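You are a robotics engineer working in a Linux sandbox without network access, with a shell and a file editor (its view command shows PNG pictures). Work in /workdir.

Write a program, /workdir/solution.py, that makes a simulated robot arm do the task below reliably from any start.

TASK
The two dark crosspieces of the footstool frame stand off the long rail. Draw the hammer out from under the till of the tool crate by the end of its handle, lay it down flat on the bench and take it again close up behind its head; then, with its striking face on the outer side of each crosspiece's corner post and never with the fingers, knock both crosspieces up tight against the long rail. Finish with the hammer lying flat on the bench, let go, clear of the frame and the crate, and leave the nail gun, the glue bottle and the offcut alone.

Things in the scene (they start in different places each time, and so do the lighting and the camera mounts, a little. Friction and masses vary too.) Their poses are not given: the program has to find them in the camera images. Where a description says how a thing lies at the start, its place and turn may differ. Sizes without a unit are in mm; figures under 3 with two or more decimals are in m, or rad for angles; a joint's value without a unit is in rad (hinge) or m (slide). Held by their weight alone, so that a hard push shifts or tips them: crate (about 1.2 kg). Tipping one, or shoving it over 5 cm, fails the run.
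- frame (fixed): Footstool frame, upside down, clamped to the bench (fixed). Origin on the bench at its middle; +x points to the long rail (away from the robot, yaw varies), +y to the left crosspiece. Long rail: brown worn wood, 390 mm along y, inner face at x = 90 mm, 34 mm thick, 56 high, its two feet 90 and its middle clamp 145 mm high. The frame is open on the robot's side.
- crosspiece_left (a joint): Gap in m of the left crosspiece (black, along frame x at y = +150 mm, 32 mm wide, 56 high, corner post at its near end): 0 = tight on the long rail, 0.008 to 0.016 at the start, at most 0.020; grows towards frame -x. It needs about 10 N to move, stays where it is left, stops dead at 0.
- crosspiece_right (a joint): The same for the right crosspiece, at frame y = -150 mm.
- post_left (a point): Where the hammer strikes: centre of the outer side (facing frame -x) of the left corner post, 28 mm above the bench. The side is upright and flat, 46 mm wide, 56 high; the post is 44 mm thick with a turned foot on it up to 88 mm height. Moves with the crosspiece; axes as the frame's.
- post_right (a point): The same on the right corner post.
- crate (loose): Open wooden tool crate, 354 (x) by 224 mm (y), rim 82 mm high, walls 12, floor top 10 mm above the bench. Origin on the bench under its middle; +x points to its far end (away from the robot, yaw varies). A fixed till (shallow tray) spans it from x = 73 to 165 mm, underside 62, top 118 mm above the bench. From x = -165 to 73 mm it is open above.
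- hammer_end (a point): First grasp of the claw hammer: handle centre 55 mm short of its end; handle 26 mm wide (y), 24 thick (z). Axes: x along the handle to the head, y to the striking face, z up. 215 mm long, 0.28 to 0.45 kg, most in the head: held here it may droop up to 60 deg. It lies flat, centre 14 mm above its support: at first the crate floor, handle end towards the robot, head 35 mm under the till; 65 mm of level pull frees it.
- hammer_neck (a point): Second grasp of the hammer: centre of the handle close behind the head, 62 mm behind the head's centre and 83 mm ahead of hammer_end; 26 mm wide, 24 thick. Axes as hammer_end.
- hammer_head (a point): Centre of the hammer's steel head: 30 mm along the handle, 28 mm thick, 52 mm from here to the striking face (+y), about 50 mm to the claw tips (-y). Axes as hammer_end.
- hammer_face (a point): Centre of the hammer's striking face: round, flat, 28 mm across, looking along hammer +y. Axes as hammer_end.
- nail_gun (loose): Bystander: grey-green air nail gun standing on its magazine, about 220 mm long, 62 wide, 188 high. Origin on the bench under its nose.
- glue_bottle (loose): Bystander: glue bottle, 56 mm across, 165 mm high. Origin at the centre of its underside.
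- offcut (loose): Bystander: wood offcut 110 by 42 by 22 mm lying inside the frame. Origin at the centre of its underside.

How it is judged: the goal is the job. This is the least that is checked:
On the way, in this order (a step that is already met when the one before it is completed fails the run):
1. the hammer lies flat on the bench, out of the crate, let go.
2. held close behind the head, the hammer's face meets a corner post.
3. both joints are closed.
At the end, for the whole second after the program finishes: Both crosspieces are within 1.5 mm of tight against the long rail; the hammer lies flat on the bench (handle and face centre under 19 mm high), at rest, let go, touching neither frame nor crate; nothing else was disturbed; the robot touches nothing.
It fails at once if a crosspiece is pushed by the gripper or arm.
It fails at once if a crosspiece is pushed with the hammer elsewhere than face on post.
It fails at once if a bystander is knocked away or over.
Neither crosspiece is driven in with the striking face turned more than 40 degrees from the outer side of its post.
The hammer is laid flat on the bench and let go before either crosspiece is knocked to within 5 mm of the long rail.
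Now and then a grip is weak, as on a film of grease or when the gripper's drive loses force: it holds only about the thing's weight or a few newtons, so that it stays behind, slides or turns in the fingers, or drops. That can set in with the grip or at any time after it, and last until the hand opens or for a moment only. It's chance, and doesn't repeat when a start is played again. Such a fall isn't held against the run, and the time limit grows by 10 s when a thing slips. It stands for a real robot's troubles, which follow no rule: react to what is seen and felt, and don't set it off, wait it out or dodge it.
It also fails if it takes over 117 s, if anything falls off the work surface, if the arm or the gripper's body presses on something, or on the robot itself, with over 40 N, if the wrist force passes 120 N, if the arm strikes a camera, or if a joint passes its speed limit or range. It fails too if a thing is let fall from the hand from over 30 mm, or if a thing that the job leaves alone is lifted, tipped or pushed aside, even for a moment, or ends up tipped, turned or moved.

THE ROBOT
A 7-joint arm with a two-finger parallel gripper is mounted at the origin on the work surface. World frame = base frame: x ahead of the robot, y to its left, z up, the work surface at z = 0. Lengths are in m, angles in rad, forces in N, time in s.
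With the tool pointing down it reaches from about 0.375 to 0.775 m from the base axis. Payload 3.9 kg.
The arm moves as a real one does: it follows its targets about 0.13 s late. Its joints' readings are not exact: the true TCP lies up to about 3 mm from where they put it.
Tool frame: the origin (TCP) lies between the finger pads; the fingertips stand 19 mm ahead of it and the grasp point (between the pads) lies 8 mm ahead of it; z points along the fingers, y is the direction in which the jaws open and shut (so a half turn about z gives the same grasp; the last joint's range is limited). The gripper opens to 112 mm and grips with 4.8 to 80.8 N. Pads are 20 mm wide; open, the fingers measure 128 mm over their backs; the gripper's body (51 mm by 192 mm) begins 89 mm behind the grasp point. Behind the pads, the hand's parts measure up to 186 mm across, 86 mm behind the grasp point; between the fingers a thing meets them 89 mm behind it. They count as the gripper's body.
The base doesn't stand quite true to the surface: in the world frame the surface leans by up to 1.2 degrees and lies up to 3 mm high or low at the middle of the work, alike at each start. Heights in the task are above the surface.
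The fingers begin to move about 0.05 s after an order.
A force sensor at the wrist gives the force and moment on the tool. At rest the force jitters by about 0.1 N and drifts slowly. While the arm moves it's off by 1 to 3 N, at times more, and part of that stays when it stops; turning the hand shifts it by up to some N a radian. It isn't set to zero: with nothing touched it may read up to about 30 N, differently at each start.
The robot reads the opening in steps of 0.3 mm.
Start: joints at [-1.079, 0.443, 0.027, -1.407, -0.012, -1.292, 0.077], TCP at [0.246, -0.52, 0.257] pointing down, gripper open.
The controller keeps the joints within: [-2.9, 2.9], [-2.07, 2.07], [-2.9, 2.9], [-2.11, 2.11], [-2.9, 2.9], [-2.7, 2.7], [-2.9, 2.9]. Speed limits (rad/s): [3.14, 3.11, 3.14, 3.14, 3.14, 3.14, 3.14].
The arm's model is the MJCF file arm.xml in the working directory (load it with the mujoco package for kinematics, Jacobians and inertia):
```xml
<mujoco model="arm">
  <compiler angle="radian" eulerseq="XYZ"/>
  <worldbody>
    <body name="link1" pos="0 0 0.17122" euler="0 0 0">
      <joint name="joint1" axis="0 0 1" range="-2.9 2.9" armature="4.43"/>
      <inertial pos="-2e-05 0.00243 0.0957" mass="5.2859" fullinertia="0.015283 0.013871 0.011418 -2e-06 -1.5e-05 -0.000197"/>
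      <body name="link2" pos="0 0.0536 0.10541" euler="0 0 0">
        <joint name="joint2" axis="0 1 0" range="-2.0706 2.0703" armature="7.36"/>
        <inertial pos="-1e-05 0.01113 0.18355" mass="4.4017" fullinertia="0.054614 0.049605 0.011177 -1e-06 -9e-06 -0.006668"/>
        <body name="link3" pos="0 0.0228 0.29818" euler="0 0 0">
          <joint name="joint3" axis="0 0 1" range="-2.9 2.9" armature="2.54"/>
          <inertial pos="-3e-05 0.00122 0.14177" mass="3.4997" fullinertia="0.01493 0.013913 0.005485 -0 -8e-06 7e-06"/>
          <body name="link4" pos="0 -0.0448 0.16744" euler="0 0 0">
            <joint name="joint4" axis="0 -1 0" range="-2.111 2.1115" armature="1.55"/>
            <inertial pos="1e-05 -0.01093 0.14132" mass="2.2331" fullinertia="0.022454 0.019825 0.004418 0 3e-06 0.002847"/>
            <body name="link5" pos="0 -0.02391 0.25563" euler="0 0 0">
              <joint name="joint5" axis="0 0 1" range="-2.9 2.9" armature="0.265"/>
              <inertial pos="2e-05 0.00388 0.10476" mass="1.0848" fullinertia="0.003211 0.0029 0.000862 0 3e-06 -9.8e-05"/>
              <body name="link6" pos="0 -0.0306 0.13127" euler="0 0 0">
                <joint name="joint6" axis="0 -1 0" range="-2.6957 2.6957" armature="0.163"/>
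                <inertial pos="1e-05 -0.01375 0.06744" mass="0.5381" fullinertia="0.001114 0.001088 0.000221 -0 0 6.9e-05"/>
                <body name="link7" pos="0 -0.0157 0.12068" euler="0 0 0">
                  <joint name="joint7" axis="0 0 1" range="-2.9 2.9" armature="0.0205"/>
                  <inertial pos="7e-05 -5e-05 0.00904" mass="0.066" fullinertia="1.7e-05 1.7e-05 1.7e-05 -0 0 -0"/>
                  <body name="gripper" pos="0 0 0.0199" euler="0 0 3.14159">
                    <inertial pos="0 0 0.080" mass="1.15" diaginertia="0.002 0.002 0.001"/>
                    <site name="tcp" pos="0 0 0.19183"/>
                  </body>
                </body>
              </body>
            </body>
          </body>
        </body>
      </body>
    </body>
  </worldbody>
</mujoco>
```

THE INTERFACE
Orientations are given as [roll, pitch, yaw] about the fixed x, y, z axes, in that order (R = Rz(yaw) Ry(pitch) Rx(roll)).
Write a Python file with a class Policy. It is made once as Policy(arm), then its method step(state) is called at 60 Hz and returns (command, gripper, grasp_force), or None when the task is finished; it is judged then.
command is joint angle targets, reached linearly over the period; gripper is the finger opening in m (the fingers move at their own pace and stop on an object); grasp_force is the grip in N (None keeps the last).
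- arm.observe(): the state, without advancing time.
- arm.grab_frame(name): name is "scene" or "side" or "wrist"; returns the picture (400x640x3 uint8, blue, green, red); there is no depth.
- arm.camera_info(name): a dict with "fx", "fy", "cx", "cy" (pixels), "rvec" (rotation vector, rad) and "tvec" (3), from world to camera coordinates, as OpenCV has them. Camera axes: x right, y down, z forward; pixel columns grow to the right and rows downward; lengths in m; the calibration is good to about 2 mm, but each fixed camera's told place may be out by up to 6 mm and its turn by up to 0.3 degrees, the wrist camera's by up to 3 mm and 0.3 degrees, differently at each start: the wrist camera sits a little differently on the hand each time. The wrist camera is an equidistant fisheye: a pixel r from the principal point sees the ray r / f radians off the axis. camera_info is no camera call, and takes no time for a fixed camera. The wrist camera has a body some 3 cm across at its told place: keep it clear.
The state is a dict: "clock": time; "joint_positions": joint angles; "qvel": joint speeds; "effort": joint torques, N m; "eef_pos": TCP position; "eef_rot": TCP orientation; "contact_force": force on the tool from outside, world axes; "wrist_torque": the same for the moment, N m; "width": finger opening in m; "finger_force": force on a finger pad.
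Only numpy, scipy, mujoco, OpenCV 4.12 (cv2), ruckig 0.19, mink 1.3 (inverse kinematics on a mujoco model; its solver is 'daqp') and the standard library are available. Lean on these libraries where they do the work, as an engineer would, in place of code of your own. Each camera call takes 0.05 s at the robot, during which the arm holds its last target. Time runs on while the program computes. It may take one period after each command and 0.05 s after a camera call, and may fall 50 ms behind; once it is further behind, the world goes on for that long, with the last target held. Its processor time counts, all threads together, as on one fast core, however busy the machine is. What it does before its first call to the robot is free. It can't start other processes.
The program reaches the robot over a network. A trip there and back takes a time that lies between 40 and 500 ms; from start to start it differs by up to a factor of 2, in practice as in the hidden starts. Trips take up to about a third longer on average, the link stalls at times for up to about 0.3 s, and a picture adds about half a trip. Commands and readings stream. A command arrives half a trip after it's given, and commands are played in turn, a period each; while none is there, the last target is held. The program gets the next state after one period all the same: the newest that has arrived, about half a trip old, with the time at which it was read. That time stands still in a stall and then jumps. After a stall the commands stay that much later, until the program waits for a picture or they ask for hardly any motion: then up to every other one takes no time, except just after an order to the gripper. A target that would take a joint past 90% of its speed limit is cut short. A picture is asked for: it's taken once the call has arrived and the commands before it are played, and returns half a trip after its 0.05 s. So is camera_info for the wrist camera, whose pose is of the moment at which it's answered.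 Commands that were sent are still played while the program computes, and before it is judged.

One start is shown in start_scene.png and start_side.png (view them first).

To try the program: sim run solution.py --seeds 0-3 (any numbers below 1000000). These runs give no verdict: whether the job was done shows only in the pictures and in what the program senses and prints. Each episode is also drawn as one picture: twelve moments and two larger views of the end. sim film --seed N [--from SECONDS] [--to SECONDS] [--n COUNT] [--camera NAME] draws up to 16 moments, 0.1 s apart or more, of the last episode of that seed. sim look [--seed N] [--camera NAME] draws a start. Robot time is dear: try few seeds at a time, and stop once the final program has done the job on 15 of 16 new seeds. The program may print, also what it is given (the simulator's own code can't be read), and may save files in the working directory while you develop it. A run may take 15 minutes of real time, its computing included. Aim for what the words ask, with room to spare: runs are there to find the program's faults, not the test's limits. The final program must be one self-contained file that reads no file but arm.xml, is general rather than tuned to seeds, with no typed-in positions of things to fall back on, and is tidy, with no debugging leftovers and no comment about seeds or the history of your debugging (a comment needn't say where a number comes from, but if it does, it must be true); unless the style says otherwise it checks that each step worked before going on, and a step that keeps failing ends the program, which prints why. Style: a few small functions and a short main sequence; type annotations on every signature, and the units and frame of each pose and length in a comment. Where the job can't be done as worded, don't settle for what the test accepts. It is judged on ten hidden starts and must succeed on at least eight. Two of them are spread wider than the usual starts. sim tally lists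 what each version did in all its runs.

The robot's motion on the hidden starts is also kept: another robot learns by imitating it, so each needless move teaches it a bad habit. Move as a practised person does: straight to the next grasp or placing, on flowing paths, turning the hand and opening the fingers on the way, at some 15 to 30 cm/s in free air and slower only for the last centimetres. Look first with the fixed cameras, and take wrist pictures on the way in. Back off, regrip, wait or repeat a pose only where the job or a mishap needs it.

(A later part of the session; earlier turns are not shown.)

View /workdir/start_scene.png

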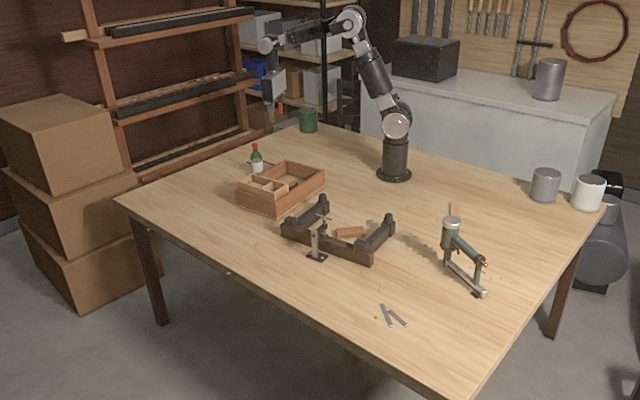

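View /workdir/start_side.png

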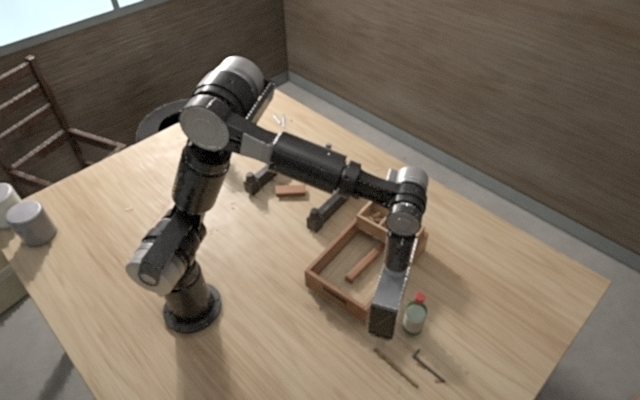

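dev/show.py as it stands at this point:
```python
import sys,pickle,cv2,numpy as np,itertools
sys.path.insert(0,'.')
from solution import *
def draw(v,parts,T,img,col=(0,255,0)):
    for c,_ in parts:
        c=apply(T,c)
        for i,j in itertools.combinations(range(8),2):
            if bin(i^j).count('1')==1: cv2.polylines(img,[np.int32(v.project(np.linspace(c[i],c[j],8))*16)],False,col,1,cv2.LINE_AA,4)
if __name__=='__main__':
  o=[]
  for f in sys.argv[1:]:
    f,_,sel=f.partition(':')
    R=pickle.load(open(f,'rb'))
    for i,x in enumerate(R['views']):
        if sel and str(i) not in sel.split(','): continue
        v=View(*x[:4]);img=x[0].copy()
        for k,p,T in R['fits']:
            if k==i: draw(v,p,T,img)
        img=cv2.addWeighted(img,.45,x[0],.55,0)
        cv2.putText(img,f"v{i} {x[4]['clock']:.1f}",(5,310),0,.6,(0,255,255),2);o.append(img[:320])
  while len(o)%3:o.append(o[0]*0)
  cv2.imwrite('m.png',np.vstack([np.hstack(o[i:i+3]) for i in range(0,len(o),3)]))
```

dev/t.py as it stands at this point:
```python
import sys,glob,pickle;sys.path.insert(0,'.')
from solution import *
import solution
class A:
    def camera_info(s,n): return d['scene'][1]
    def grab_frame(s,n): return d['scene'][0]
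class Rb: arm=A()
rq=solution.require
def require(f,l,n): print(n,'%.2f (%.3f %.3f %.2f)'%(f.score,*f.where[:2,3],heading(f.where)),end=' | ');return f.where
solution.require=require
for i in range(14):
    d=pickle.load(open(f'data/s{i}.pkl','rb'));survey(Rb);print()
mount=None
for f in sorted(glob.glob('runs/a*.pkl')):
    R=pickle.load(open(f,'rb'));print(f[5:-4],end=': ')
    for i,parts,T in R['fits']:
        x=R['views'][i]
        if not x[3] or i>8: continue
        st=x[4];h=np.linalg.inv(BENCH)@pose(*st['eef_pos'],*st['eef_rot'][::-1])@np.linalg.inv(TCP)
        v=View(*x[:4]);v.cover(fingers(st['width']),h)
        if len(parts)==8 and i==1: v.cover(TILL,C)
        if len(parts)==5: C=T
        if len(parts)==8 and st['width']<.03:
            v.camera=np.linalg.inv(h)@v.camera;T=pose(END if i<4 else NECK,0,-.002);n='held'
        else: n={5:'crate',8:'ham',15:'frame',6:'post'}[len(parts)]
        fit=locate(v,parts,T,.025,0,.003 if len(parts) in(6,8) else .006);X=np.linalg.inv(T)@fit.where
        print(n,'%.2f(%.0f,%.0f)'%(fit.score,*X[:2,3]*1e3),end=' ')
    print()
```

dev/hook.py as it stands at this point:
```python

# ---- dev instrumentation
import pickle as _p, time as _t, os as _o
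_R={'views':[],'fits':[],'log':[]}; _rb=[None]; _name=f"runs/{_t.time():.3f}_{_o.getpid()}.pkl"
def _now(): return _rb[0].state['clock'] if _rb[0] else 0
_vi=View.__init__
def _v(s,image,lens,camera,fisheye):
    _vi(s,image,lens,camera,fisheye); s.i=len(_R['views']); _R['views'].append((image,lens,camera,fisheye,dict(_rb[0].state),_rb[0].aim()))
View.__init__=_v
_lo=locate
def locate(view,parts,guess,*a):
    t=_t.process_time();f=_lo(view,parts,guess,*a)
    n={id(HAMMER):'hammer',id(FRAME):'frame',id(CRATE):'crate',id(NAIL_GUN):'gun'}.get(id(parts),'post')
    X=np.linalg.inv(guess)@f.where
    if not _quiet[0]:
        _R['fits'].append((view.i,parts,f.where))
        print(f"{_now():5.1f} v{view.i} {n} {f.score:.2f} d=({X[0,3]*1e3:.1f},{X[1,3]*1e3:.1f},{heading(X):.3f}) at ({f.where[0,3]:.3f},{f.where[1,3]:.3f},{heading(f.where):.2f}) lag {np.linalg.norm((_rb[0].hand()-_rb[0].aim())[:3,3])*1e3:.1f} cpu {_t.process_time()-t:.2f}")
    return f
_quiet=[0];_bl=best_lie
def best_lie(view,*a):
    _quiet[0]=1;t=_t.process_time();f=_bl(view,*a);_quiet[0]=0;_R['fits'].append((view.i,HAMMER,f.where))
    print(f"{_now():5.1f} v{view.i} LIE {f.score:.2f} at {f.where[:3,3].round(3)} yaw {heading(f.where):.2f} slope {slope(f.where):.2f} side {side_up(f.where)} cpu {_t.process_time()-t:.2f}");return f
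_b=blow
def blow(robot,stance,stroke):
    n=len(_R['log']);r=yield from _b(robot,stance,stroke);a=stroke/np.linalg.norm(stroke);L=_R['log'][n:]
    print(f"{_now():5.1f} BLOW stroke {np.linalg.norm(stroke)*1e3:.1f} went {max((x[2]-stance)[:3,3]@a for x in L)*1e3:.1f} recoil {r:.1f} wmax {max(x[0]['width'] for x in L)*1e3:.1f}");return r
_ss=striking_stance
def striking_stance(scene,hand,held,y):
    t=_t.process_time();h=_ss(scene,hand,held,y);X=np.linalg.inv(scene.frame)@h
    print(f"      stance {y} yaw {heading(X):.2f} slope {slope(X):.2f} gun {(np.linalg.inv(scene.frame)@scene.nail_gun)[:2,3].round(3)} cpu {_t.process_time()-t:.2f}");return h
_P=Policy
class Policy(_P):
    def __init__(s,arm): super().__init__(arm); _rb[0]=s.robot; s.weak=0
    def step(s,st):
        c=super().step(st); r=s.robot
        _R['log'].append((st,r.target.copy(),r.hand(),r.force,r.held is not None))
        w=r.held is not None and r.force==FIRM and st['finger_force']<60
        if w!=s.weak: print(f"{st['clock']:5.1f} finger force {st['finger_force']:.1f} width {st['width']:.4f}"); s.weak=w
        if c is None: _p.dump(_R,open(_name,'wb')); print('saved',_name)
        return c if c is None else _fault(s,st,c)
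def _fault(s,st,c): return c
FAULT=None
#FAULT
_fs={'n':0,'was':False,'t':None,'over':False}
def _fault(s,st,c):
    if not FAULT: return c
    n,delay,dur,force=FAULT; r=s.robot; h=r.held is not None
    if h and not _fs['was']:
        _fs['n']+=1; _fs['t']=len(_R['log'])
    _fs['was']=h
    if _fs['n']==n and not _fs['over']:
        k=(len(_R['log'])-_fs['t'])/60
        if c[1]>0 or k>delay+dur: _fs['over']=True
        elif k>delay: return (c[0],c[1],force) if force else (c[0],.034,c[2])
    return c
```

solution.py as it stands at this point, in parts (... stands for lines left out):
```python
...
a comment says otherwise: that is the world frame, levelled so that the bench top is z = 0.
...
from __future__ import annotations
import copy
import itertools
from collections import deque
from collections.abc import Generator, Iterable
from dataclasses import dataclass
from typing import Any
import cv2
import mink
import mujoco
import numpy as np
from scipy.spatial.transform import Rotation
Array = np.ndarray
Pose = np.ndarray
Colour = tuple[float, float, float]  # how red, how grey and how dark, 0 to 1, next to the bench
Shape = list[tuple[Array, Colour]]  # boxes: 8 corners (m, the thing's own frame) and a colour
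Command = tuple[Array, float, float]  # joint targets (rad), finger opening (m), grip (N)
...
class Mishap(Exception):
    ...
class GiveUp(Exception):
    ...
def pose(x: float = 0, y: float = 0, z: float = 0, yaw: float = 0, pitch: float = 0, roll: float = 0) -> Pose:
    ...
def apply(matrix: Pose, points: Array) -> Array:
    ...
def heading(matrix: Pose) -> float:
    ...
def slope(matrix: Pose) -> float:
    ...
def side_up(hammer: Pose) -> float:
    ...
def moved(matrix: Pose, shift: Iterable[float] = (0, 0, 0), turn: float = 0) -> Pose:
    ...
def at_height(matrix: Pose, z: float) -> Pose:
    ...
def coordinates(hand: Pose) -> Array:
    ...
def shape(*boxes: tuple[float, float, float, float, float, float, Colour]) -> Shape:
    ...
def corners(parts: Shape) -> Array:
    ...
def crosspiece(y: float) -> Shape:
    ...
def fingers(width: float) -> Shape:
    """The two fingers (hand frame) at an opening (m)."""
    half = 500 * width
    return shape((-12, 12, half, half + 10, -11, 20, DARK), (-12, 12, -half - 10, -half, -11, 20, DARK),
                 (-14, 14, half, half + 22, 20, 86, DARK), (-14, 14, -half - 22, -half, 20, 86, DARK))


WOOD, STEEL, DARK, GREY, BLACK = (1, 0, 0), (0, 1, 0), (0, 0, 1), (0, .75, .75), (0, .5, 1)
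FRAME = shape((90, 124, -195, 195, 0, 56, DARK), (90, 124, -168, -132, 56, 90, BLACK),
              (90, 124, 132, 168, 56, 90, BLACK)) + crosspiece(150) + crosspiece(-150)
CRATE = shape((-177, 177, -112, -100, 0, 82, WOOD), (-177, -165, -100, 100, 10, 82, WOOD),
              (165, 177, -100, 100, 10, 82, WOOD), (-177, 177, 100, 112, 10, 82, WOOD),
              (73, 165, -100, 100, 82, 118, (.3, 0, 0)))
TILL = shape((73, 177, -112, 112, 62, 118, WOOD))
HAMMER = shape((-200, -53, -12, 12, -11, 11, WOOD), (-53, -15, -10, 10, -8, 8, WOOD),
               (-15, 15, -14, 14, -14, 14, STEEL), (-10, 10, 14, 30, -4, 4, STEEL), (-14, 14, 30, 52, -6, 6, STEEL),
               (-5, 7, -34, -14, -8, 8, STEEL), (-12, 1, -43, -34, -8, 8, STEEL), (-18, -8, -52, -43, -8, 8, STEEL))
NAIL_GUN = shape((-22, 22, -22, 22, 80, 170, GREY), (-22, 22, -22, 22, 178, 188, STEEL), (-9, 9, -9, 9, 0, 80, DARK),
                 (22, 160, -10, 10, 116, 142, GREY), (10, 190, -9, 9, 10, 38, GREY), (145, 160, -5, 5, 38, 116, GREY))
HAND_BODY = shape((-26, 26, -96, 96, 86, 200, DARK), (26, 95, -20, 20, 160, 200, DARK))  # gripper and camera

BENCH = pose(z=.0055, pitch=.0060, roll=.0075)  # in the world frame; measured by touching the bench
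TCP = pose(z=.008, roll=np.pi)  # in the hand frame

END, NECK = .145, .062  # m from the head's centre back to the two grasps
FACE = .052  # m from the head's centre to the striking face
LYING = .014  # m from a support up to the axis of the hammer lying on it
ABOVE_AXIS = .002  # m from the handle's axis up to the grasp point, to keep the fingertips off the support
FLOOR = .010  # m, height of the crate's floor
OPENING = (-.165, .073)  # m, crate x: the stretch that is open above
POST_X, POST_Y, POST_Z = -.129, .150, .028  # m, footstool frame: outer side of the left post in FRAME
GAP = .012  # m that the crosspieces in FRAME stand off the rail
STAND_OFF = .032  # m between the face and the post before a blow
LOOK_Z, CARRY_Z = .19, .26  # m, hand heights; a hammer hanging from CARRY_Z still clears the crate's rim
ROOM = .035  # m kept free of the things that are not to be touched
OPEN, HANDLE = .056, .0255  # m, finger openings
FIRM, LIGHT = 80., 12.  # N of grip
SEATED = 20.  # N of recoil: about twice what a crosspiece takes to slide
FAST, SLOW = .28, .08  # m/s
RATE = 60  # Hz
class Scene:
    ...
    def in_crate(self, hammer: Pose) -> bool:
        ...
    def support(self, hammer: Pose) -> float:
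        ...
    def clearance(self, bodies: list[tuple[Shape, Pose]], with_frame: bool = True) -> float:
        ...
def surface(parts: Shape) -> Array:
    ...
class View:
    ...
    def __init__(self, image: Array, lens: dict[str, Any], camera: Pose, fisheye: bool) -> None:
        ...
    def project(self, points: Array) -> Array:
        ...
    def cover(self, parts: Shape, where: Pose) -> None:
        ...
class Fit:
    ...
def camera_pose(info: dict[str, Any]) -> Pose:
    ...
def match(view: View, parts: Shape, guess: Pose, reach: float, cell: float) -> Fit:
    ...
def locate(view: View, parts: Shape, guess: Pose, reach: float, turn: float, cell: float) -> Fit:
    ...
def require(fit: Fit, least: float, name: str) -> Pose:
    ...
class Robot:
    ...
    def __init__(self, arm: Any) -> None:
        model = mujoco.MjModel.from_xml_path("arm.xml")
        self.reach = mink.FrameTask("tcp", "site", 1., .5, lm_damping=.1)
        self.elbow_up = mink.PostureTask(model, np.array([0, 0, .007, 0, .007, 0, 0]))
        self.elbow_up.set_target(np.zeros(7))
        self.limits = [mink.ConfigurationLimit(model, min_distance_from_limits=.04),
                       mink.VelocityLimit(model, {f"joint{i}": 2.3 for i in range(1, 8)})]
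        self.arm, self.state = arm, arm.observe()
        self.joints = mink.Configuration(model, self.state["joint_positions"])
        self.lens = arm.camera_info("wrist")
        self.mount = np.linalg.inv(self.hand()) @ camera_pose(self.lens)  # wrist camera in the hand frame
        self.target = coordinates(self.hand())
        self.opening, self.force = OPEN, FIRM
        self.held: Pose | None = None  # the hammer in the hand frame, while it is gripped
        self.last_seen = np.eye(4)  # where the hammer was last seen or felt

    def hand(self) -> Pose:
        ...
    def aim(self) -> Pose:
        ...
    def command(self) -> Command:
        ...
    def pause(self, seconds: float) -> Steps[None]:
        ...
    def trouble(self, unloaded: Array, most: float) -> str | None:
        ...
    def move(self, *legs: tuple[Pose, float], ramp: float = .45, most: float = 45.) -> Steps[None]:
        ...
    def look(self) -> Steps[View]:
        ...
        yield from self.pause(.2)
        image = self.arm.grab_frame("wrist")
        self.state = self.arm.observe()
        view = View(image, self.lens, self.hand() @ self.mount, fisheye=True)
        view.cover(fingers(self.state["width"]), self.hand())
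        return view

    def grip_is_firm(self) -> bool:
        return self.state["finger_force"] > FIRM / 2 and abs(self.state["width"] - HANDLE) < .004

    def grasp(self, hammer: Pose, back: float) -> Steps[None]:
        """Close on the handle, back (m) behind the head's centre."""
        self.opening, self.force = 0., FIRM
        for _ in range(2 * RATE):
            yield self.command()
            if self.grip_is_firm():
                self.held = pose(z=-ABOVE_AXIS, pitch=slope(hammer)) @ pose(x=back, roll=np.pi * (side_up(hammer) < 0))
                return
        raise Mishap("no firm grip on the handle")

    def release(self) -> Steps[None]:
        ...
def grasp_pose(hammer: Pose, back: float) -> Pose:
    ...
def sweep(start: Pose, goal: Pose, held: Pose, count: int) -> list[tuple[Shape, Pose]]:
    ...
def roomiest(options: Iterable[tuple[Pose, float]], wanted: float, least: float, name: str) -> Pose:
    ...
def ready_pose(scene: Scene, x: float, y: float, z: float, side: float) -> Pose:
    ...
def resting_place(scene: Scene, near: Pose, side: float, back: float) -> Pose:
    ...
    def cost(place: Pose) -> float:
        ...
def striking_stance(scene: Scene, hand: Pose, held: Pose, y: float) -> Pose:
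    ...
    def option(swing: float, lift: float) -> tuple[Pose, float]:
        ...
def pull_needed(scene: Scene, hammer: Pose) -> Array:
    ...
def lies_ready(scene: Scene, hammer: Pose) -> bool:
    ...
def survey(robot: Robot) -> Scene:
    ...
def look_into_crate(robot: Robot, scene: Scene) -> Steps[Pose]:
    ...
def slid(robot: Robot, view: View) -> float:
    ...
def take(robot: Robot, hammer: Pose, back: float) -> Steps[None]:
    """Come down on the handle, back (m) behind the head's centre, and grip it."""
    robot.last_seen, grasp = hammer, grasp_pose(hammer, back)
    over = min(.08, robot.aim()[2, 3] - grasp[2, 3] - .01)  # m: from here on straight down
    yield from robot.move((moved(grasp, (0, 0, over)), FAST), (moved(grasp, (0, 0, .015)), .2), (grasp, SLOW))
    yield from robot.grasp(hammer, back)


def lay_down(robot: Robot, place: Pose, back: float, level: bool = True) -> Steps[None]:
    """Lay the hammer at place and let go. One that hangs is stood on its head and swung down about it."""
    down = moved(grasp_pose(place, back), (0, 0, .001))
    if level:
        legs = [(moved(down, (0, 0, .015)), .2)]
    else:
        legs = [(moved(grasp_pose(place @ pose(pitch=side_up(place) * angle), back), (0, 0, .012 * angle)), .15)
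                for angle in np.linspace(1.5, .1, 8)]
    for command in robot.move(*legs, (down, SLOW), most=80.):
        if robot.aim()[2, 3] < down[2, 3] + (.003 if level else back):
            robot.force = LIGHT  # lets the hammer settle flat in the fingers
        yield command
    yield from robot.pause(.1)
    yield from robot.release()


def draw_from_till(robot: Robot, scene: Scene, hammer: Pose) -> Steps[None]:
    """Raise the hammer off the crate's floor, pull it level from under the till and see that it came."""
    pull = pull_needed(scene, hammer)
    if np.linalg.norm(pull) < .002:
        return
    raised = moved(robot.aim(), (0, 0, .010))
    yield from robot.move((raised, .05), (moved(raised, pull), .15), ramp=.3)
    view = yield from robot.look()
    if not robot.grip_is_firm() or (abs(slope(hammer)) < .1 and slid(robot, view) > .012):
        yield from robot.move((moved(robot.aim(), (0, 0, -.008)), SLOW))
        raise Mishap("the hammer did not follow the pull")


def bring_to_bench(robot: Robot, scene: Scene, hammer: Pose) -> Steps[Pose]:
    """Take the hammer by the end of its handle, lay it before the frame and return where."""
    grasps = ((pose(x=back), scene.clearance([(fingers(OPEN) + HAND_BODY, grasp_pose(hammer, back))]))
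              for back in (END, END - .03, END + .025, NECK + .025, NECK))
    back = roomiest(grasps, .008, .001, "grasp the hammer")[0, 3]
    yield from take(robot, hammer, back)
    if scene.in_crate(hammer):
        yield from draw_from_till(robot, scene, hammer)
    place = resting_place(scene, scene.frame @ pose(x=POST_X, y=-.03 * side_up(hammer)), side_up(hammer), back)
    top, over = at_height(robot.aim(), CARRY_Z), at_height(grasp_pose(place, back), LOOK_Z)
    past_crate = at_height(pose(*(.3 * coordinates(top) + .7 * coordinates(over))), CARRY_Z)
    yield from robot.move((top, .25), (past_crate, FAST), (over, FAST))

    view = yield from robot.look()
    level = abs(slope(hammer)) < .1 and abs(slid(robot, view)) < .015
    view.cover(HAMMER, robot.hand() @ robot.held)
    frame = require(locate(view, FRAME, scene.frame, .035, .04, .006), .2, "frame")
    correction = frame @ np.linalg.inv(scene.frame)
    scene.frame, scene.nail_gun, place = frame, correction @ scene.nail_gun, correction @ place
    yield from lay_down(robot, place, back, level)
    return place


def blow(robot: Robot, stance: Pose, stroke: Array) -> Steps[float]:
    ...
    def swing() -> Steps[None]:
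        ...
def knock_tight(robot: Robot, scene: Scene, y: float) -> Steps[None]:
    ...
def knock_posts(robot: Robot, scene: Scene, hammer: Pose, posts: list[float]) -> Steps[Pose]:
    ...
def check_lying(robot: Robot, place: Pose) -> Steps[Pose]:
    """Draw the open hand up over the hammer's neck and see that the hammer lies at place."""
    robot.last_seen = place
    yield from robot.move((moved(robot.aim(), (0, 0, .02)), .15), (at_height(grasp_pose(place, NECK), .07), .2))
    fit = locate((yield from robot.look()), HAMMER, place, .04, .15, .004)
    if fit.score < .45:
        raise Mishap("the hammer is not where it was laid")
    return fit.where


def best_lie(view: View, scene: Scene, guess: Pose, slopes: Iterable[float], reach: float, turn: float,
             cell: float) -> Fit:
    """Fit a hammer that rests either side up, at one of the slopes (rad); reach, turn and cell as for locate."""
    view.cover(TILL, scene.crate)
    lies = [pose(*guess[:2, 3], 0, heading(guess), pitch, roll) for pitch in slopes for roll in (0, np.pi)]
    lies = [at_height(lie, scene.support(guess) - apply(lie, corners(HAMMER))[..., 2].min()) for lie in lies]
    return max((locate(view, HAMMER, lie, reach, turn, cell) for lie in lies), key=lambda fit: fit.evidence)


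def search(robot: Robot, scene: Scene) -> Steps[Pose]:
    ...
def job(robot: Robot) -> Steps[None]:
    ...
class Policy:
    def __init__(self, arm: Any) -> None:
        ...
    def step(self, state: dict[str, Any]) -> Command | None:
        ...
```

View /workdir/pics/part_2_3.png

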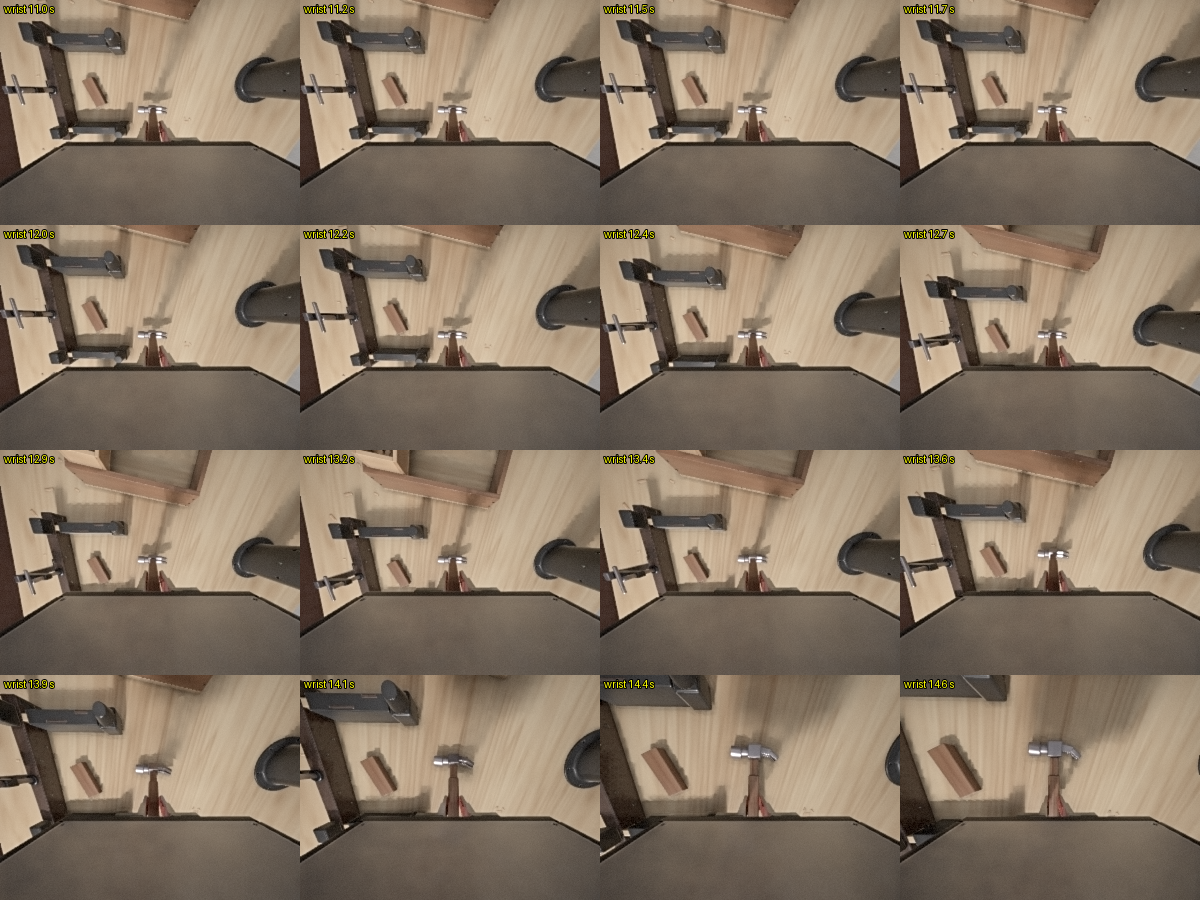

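```bash
cd /workdir; sim film --seed 3 --from 13.1 --to 14.6 --n 16 --camera scene; python -c "
import cv2,numpy as np
im=cv2.imread('pics/part_3_3.png');print(im.shape)
t=[cv2.resize(im[r*225+65:r*225+145,c*300+130:c*300+220],None,fx=5,fy=5,interpolation=cv2.INTER_CUBIC) for r in range(4) for c in range(4)]
cv2.imwrite('m.png',np.vstack([np.hstack(t[i*4:i*4+4]) for i in range(4)]))"
```

View /workdir/m.png

View /workdir/pics/film_30_3.png

```text
picture: /workdir/pics/part_3_3.png
(900, 1200, 3)
```

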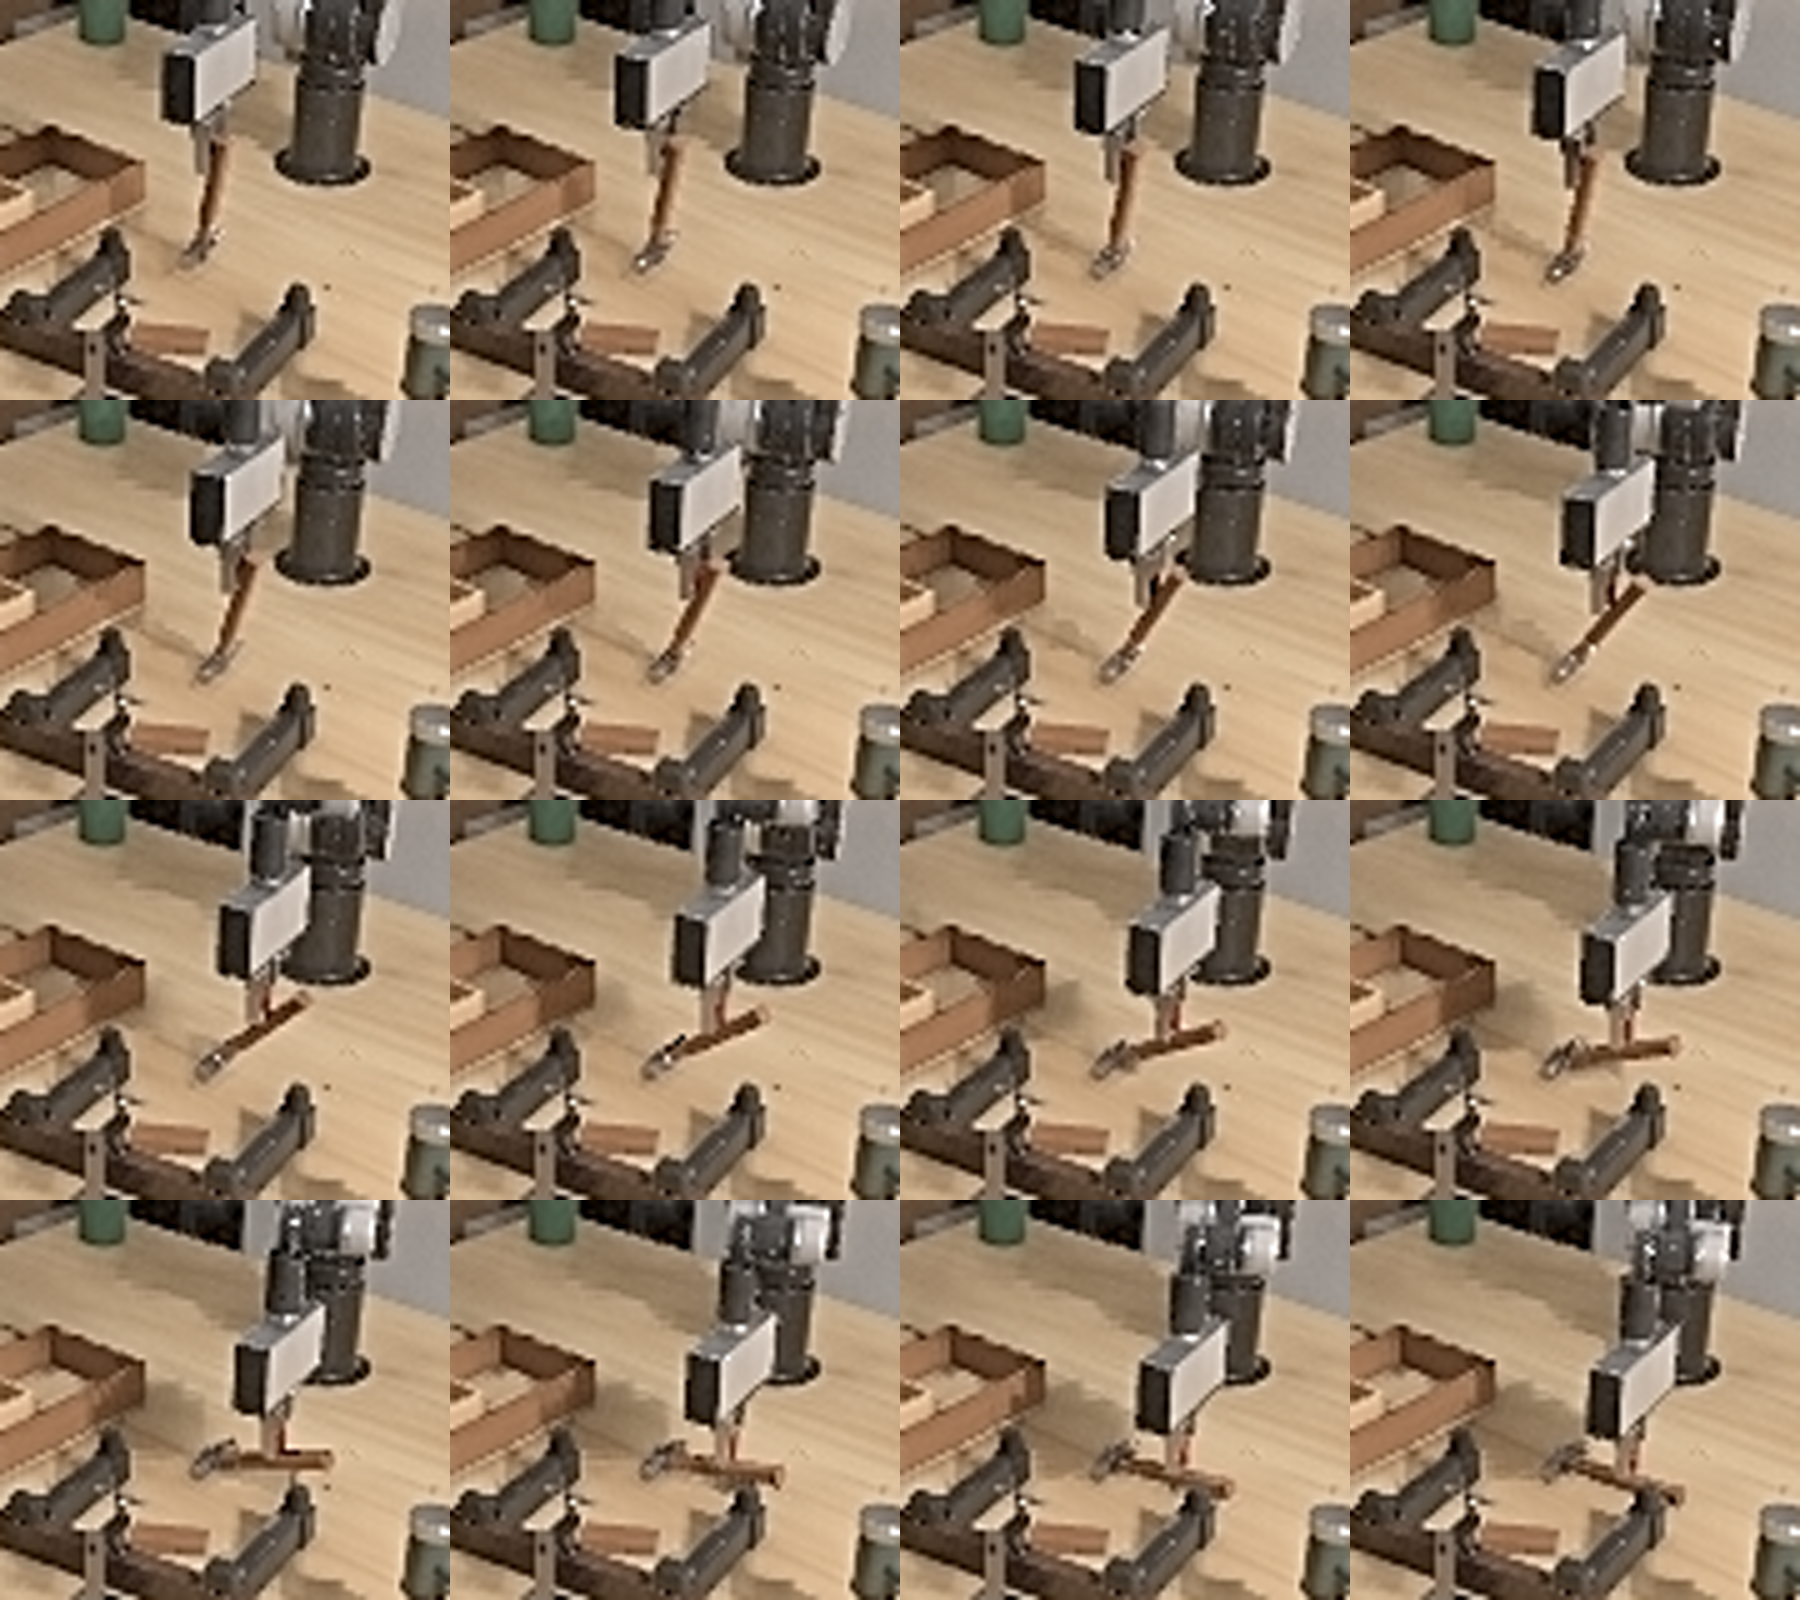

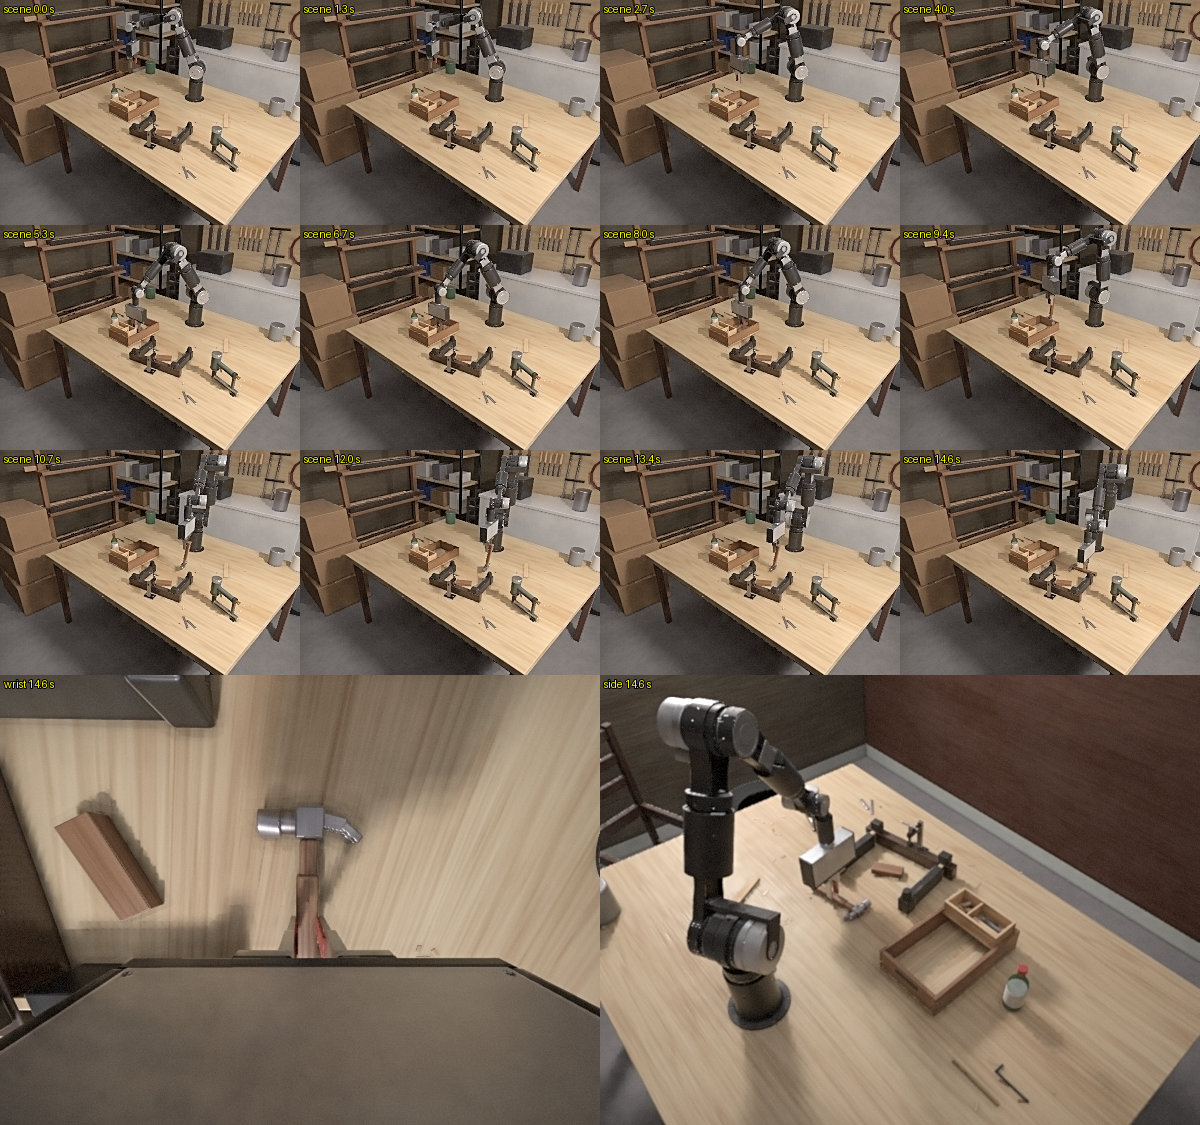

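```bash
cd /workdir; python - <<'E'
s=open('solution.py').read()
def rep(a,b):
    global s
    assert s.count(a)==1,a
    s=s.replace(a,b)
def between(a,b,new):
    global s
    i=s.index(a);j=s.index(b,i);s=s[:i]+new+s[j:]
between("def best_lie","def job",'''def best_lie(view: View, scene: Scene, parts: Shape, around: Pose, reach: float, turns: Iterable[float],
             slopes: Iterable[float]) -> Fit:
    """Fit (part of) a hammer resting within reach (m) of a pose, at any of the turns from it and slopes (rad)."""
    for known, where in ((CRATE + TILL, scene.crate), (FRAME, scene.frame), (NAIL_GUN, scene.nail_gun)):
        view.cover(known, where)
    fits = []
    for turn, pitch, roll in itertools.product(turns, slopes, (0, np.pi)):
        if roll == 0 or pitch < UPRIGHT:
            lie = pose(*around[:2, 3], 0, heading(around) + turn, pitch, roll)
            lie = at_height(lie, scene.support(around) - apply(lie, corners(HAMMER))[..., 2].min())
            fits.append(match(view, parts, lie, reach, .005))
    likely = sorted(fits, key=lambda fit: fit.evidence)[-4:]
    return max((locate(view, parts, fit.where, .01, .1, .005) for fit in likely), key=lambda fit: fit.evidence)


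def search(robot: Robot, scene: Scene) -> Steps[Pose]:
    """Let go and find the hammer: where it was last, or else by its head, from high up and then from right above."""
    yield from robot.release()
    if robot.last_seen[2, 3] < .05:  # too low to have tumbled
        over = at_height(grasp_pose(robot.last_seen, END), LOOK_Z)
        yield from robot.move((at_height(robot.aim(), .13), .2), (over, FAST))
        fit = best_lie((yield from robot.look()), scene, HAMMER, robot.last_seen, .08, np.arange(-.3, .4, .1), [0])
        if fit.score > .5:
            return fit.where
    yield from robot.move((at_height(robot.aim(), CARRY_Z), FAST))
    for around in (robot.last_seen, scene.crate, ready_pose(scene, -.25, 0, 0, 1)):
        yield from robot.move((at_height(grasp_pose(around, .13), CARRY_Z), FAST))
        view = yield from robot.look()
        head = best_lie(view, scene, HEAD, robot.aim() @ pose(x=.05), .25, np.arange(0, np.pi, .26), [0, UPRIGHT])
        fit = best_lie(view, scene, HAMMER, head.where, .02, np.arange(0, 2 * np.pi, .13), [0, .5, 1., UPRIGHT])
        if fit.score < .3:
            continue
        yield from robot.move((at_height(grasp_pose(fit.where, .11), CARRY_Z), FAST))
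        view = yield from robot.look()
        if scene.in_crate(fit.where):
            scene.crate = locate(view, CRATE, scene.crate, .03, .08, .006).where
        slopes = [-.4, -.3, -.2, 0, *np.arange(.2, 1.35, .1), UPRIGHT]
        fit = best_lie(view, scene, HAMMER, fit.where, .03, [-.1, 0, .1], slopes)
        if fit.score > .4:
            return fit.where
    raise GiveUp("the hammer is lost")


''')
rep("NAIL_GUN = shape(","HEAD = HAMMER[2:]\nNAIL_GUN = shape(")
rep("FLOOR = .010","UPRIGHT = 1.55  # rad, slope of the hammer standing on its head\nFLOOR = .010")
rep("""    def grip_is_firm(""",'''    def sag_moment(self) -> float:
        """Wrist moment (N m) that tips the hand's x side down, taken about the gripper's middle, where it is quietest."""
        axes = self.hand()[:3, :3]
        return float((self.state["wrist_torque"] + np.cross(.12 * axes[:, 2], self.state["contact_force"])) @ axes[:, 1])

    def grip_is_firm(''')
rep("""        self.opening, self.force = 0., FIRM
        for _ in range(2 * RATE):
            yield self.command()
""","""        self.opening, self.force = 0., FIRM
        for _ in range(2 * RATE):
            if self.state["width"] > (OPEN + HANDLE) / 2:
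                self.empty_moment = self.sag_moment()
            yield self.command()
""")
rep("        self.last_seen = np.eye(4)","        self.empty_moment = 0.  # N m, sag_moment just before the last grasp\n        self.last_seen = np.eye(4)")
rep("""    if not robot.grip_is_firm() or (abs(slope(hammer)) < .1 and slid(robot, view) > .012):
""","""    borne = robot.sag_moment() - robot.empty_moment > .15  # else the head still rests on the floor
    if not robot.grip_is_firm() or (abs(slope(hammer)) < .1 and (not borne or slid(robot, view) > .012)):
""")
rep('"the hammer did not follow the pull"','"the grip did not hold in the pull"')
rep("and see that it came.","and check that it came.")
between("def lay_down","    for command in robot.move(*legs",'''def lay_down(robot: Robot, place: Pose, back: float, level: bool = True) -> Steps[None]:
    """Lay the hammer at place and let go. One that sags is stood on its head and swung down about it;
    the fingertips then stop above the lying handle, in case it has fallen out under them."""
    down = moved(grasp_pose(place, back), (0, 0, .001 if level else .022))
    if level:
        legs = [(moved(down, (0, 0, .015)), .2)]
    else:
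        swing = [place @ pose(pitch=side_up(place) * angle) for angle in np.linspace(1.5, .4, 7)]
        legs = [(moved(grasp_pose(hammer, back), (0, 0, .015)), .15) for hammer in swing]
''')
rep("level = abs(slope(hammer)) < .1 and abs(slid(robot, view)) < .015","level = abs(slope(hammer)) < .1 and robot.grip_is_firm() and abs(slid(robot, view)) < .015")
rep("HAMMER, place, .04, .15, .004)","HAMMER, place, .06, .15, .004)")
open('solution.py','w').write(s)
h=open('dev/hook.py').read()
h=h.replace("        if c is None: _p.dump","        if len(_R['views'])!=getattr(s,'nv',0) and FAULT: s.nv=len(_R['views']);_p.dump(_R,open('runs/last.pkl','wb'))\n        if c is None: _p.dump")
open('dev/hook.py','w').write(h)
E
cat > dev/t.py <<'E'
import sys,glob,pickle,time;sys.path.insert(0,'.');sys.path.insert(0,'dev')
from solution import *
from show import draw
def hand(st): return np.linalg.inv(BENCH)@pose(*st['eef_pos'],*st['eef_rot'][::-1])@np.linalg.inv(TCP)
def mom(st):
    a=hand(st)[:3,:3];return (st['wrist_torque']+np.cross(.12*a[:,2],st['contact_force']))@a[:,1]
for f in sorted(glob.glob('runs/[abc]*.pkl')):
    R=pickle.load(open(f,'rb'));L=R['log']
    k=next(i for i,x in enumerate(L) if x[0]['width']<(OPEN+HANDLE)/2)
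    print(f,'moment %.2f'%(mom(R['views'][2][4])-mom(L[k-1][0])),end=' ')
    for i,x in enumerate(R['views'][:9]):
        if i>3 and x[4]['width']<.03:
            h=hand(x[4]);v=View(*x[:4]);v.cover(fingers(x[4]['width']),h);v.camera=np.linalg.inv(h)@v.camera
            e=[locate(v,HAMMER,pose(NECK,0,-.002-d),.02,0,.003).evidence for d in (-.007,0,.007,.014)]
            print((np.array(e)/e[1]).round(3),end=' ')
    print()
R=pickle.load(open('runs/c2.pkl','rb'));o=[]
g=lambda n,k=-1:[T for i,p,T in R['fits'] if len(p)==n][k]
sc=Scene(g(5,1),g(15),g(6,0))
for i in (3,4,5,6,7):
    x=R['views'][i];h=hand(x[4]);v=View(*x[:4]);v.cover(fingers(x[4]['width']),h);t=time.process_time()
    head=best_lie(v,sc,HEAD,h@pose(x=.05),.25,np.arange(0,np.pi,.26),[0,UPRIGHT]);t1=time.process_time()
    f=best_lie(v,sc,HAMMER,head.where,.02,np.arange(0,2*np.pi,.13),[0,.5,1.,UPRIGHT]);t2=time.process_time()
    f2=best_lie(v,sc,HAMMER,f.where,.03,[-.1,0,.1],[-.4,-.3,-.2,0,*np.arange(.2,1.35,.1),UPRIGHT])
    print(i,[(round(a.score,2),a.where[:3,3].round(3).tolist(),round(heading(a.where),2),round(slope(a.where),2),side_up(a.where)) for a in(head,f,f2)],t1-t,t2-t1,time.process_time()-t2)
    im=x[0].copy();draw(v,HAMMER,f2.where,im);draw(v,HEAD,head.where,im,(255,0,0));o.append(im)
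o.append(o[0]*0);cv2.imwrite('m.png',np.vstack([np.hstack(o[:3]),np.hstack(o[3:])]))
E
python dev/t.py
```

View /workdir/m.png

```text
runs/a0.pkl moment 0.61 [0.923 1.    1.02  0.989] [0.887 1.    1.012 0.992] 
runs/a1.pkl moment 0.07 [0.86  1.    1.076 1.094] [0.872 1.    1.078 1.114] 
runs/a10.pkl moment 0.43 [0.854 1.    1.066 1.097] [0.856 1.    1.084 1.114] 
runs/a11.pkl moment 0.42 [0.878 1.    1.043 1.049] [0.883 1.    1.042 1.091] [0.89  1.    1.055 1.085] 
runs/a12.pkl moment 0.52 [0.845 1.    1.083 1.101] [0.9   1.    1.02  1.013] [0.888 1.    1.026 1.013] 
runs/a13.pkl moment 0.31 [0.899 1.    1.013 0.985] [0.906 1.    1.045 1.053] 
runs/a8.pkl moment 0.44 [0.88  1.    1.028 0.994] [0.869 1.    1.033 0.997] 
runs/a9.pkl moment 0.50 [0.878 1.    1.031 1.038] [0.885 1.    1.032 1.062] 
runs/b11.pkl moment 0.44 [0.892 1.    1.046 1.069] [0.892 1.    1.04  1.097] 
runs/b12.pkl moment 0.51 [0.911 1.    1.032 1.022] [0.91  1.    1.035 1.022] 
runs/c2.pkl moment 0.48 
3 [(np.float32(0.57), [0.369, -0.173, 0.025], 0.1, 1.55, 1.0), (np.float32(0.44), [0.374, -0.173, 0.025], -2.99, 1.55, 1.0), (np.float32(0.45), [0.374, -0.173, 0.025], -2.97, 1.55, 1.0)] 0.7048563030000006 1.505702758 0.5467760019999997
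4 [(np.float32(0.32), [0.376, -0.168, 0.025], 0.07, 1.55, 1.0), (np.float32(0.46), [0.37, -0.167, 0.025], 3.07, 1.55, 1.0), (np.float32(0.46), [0.37, -0.167, 0.025], 3.07, 1.55, 1.0)] 0.48344300399999973 1.4548552259999994 0.8488629079999992
5 [(np.float32(0.52), [0.368, -0.177, 0.025], 0.09, 1.55, 1.0), (np.float32(0.44), [0.368, -0.179, 0.025], 0.09, 1.55, 1.0), (np.float32(0.43), [0.368, -0.179, 0.025], 0.09, 1.55, 1.0)] 0.6865094860000003 1.7979377659999987 0.8100283909999995
6 [(np.float32(0.45), [0.373, -0.167, 0.025], 0.04, 1.55, 1.0), (np.float32(0.57), [0.369, -0.165, 0.025], 3.11, 1.55, 1.0), (np.float32(0.58), [0.37, -0.166, 0.025], 3.08, 1.55, 1.0)] 0.6387476840000019 1.7749048639999998 0.8552725149999993
7 [(np.float32(0.28), [0.679, 0.341, 0.015], 1.4, 1.55, 1.0), (np.float32(0.31), [0.716, 0.339, 0.014], 1.26, -0.0, 1.0), (np.float32(0.34), [0.722, 0.335, 0.017], 1.08, 0.2, -1.0)] 0.6757336000000009 1.6300486450000022 0.755264474999997
```

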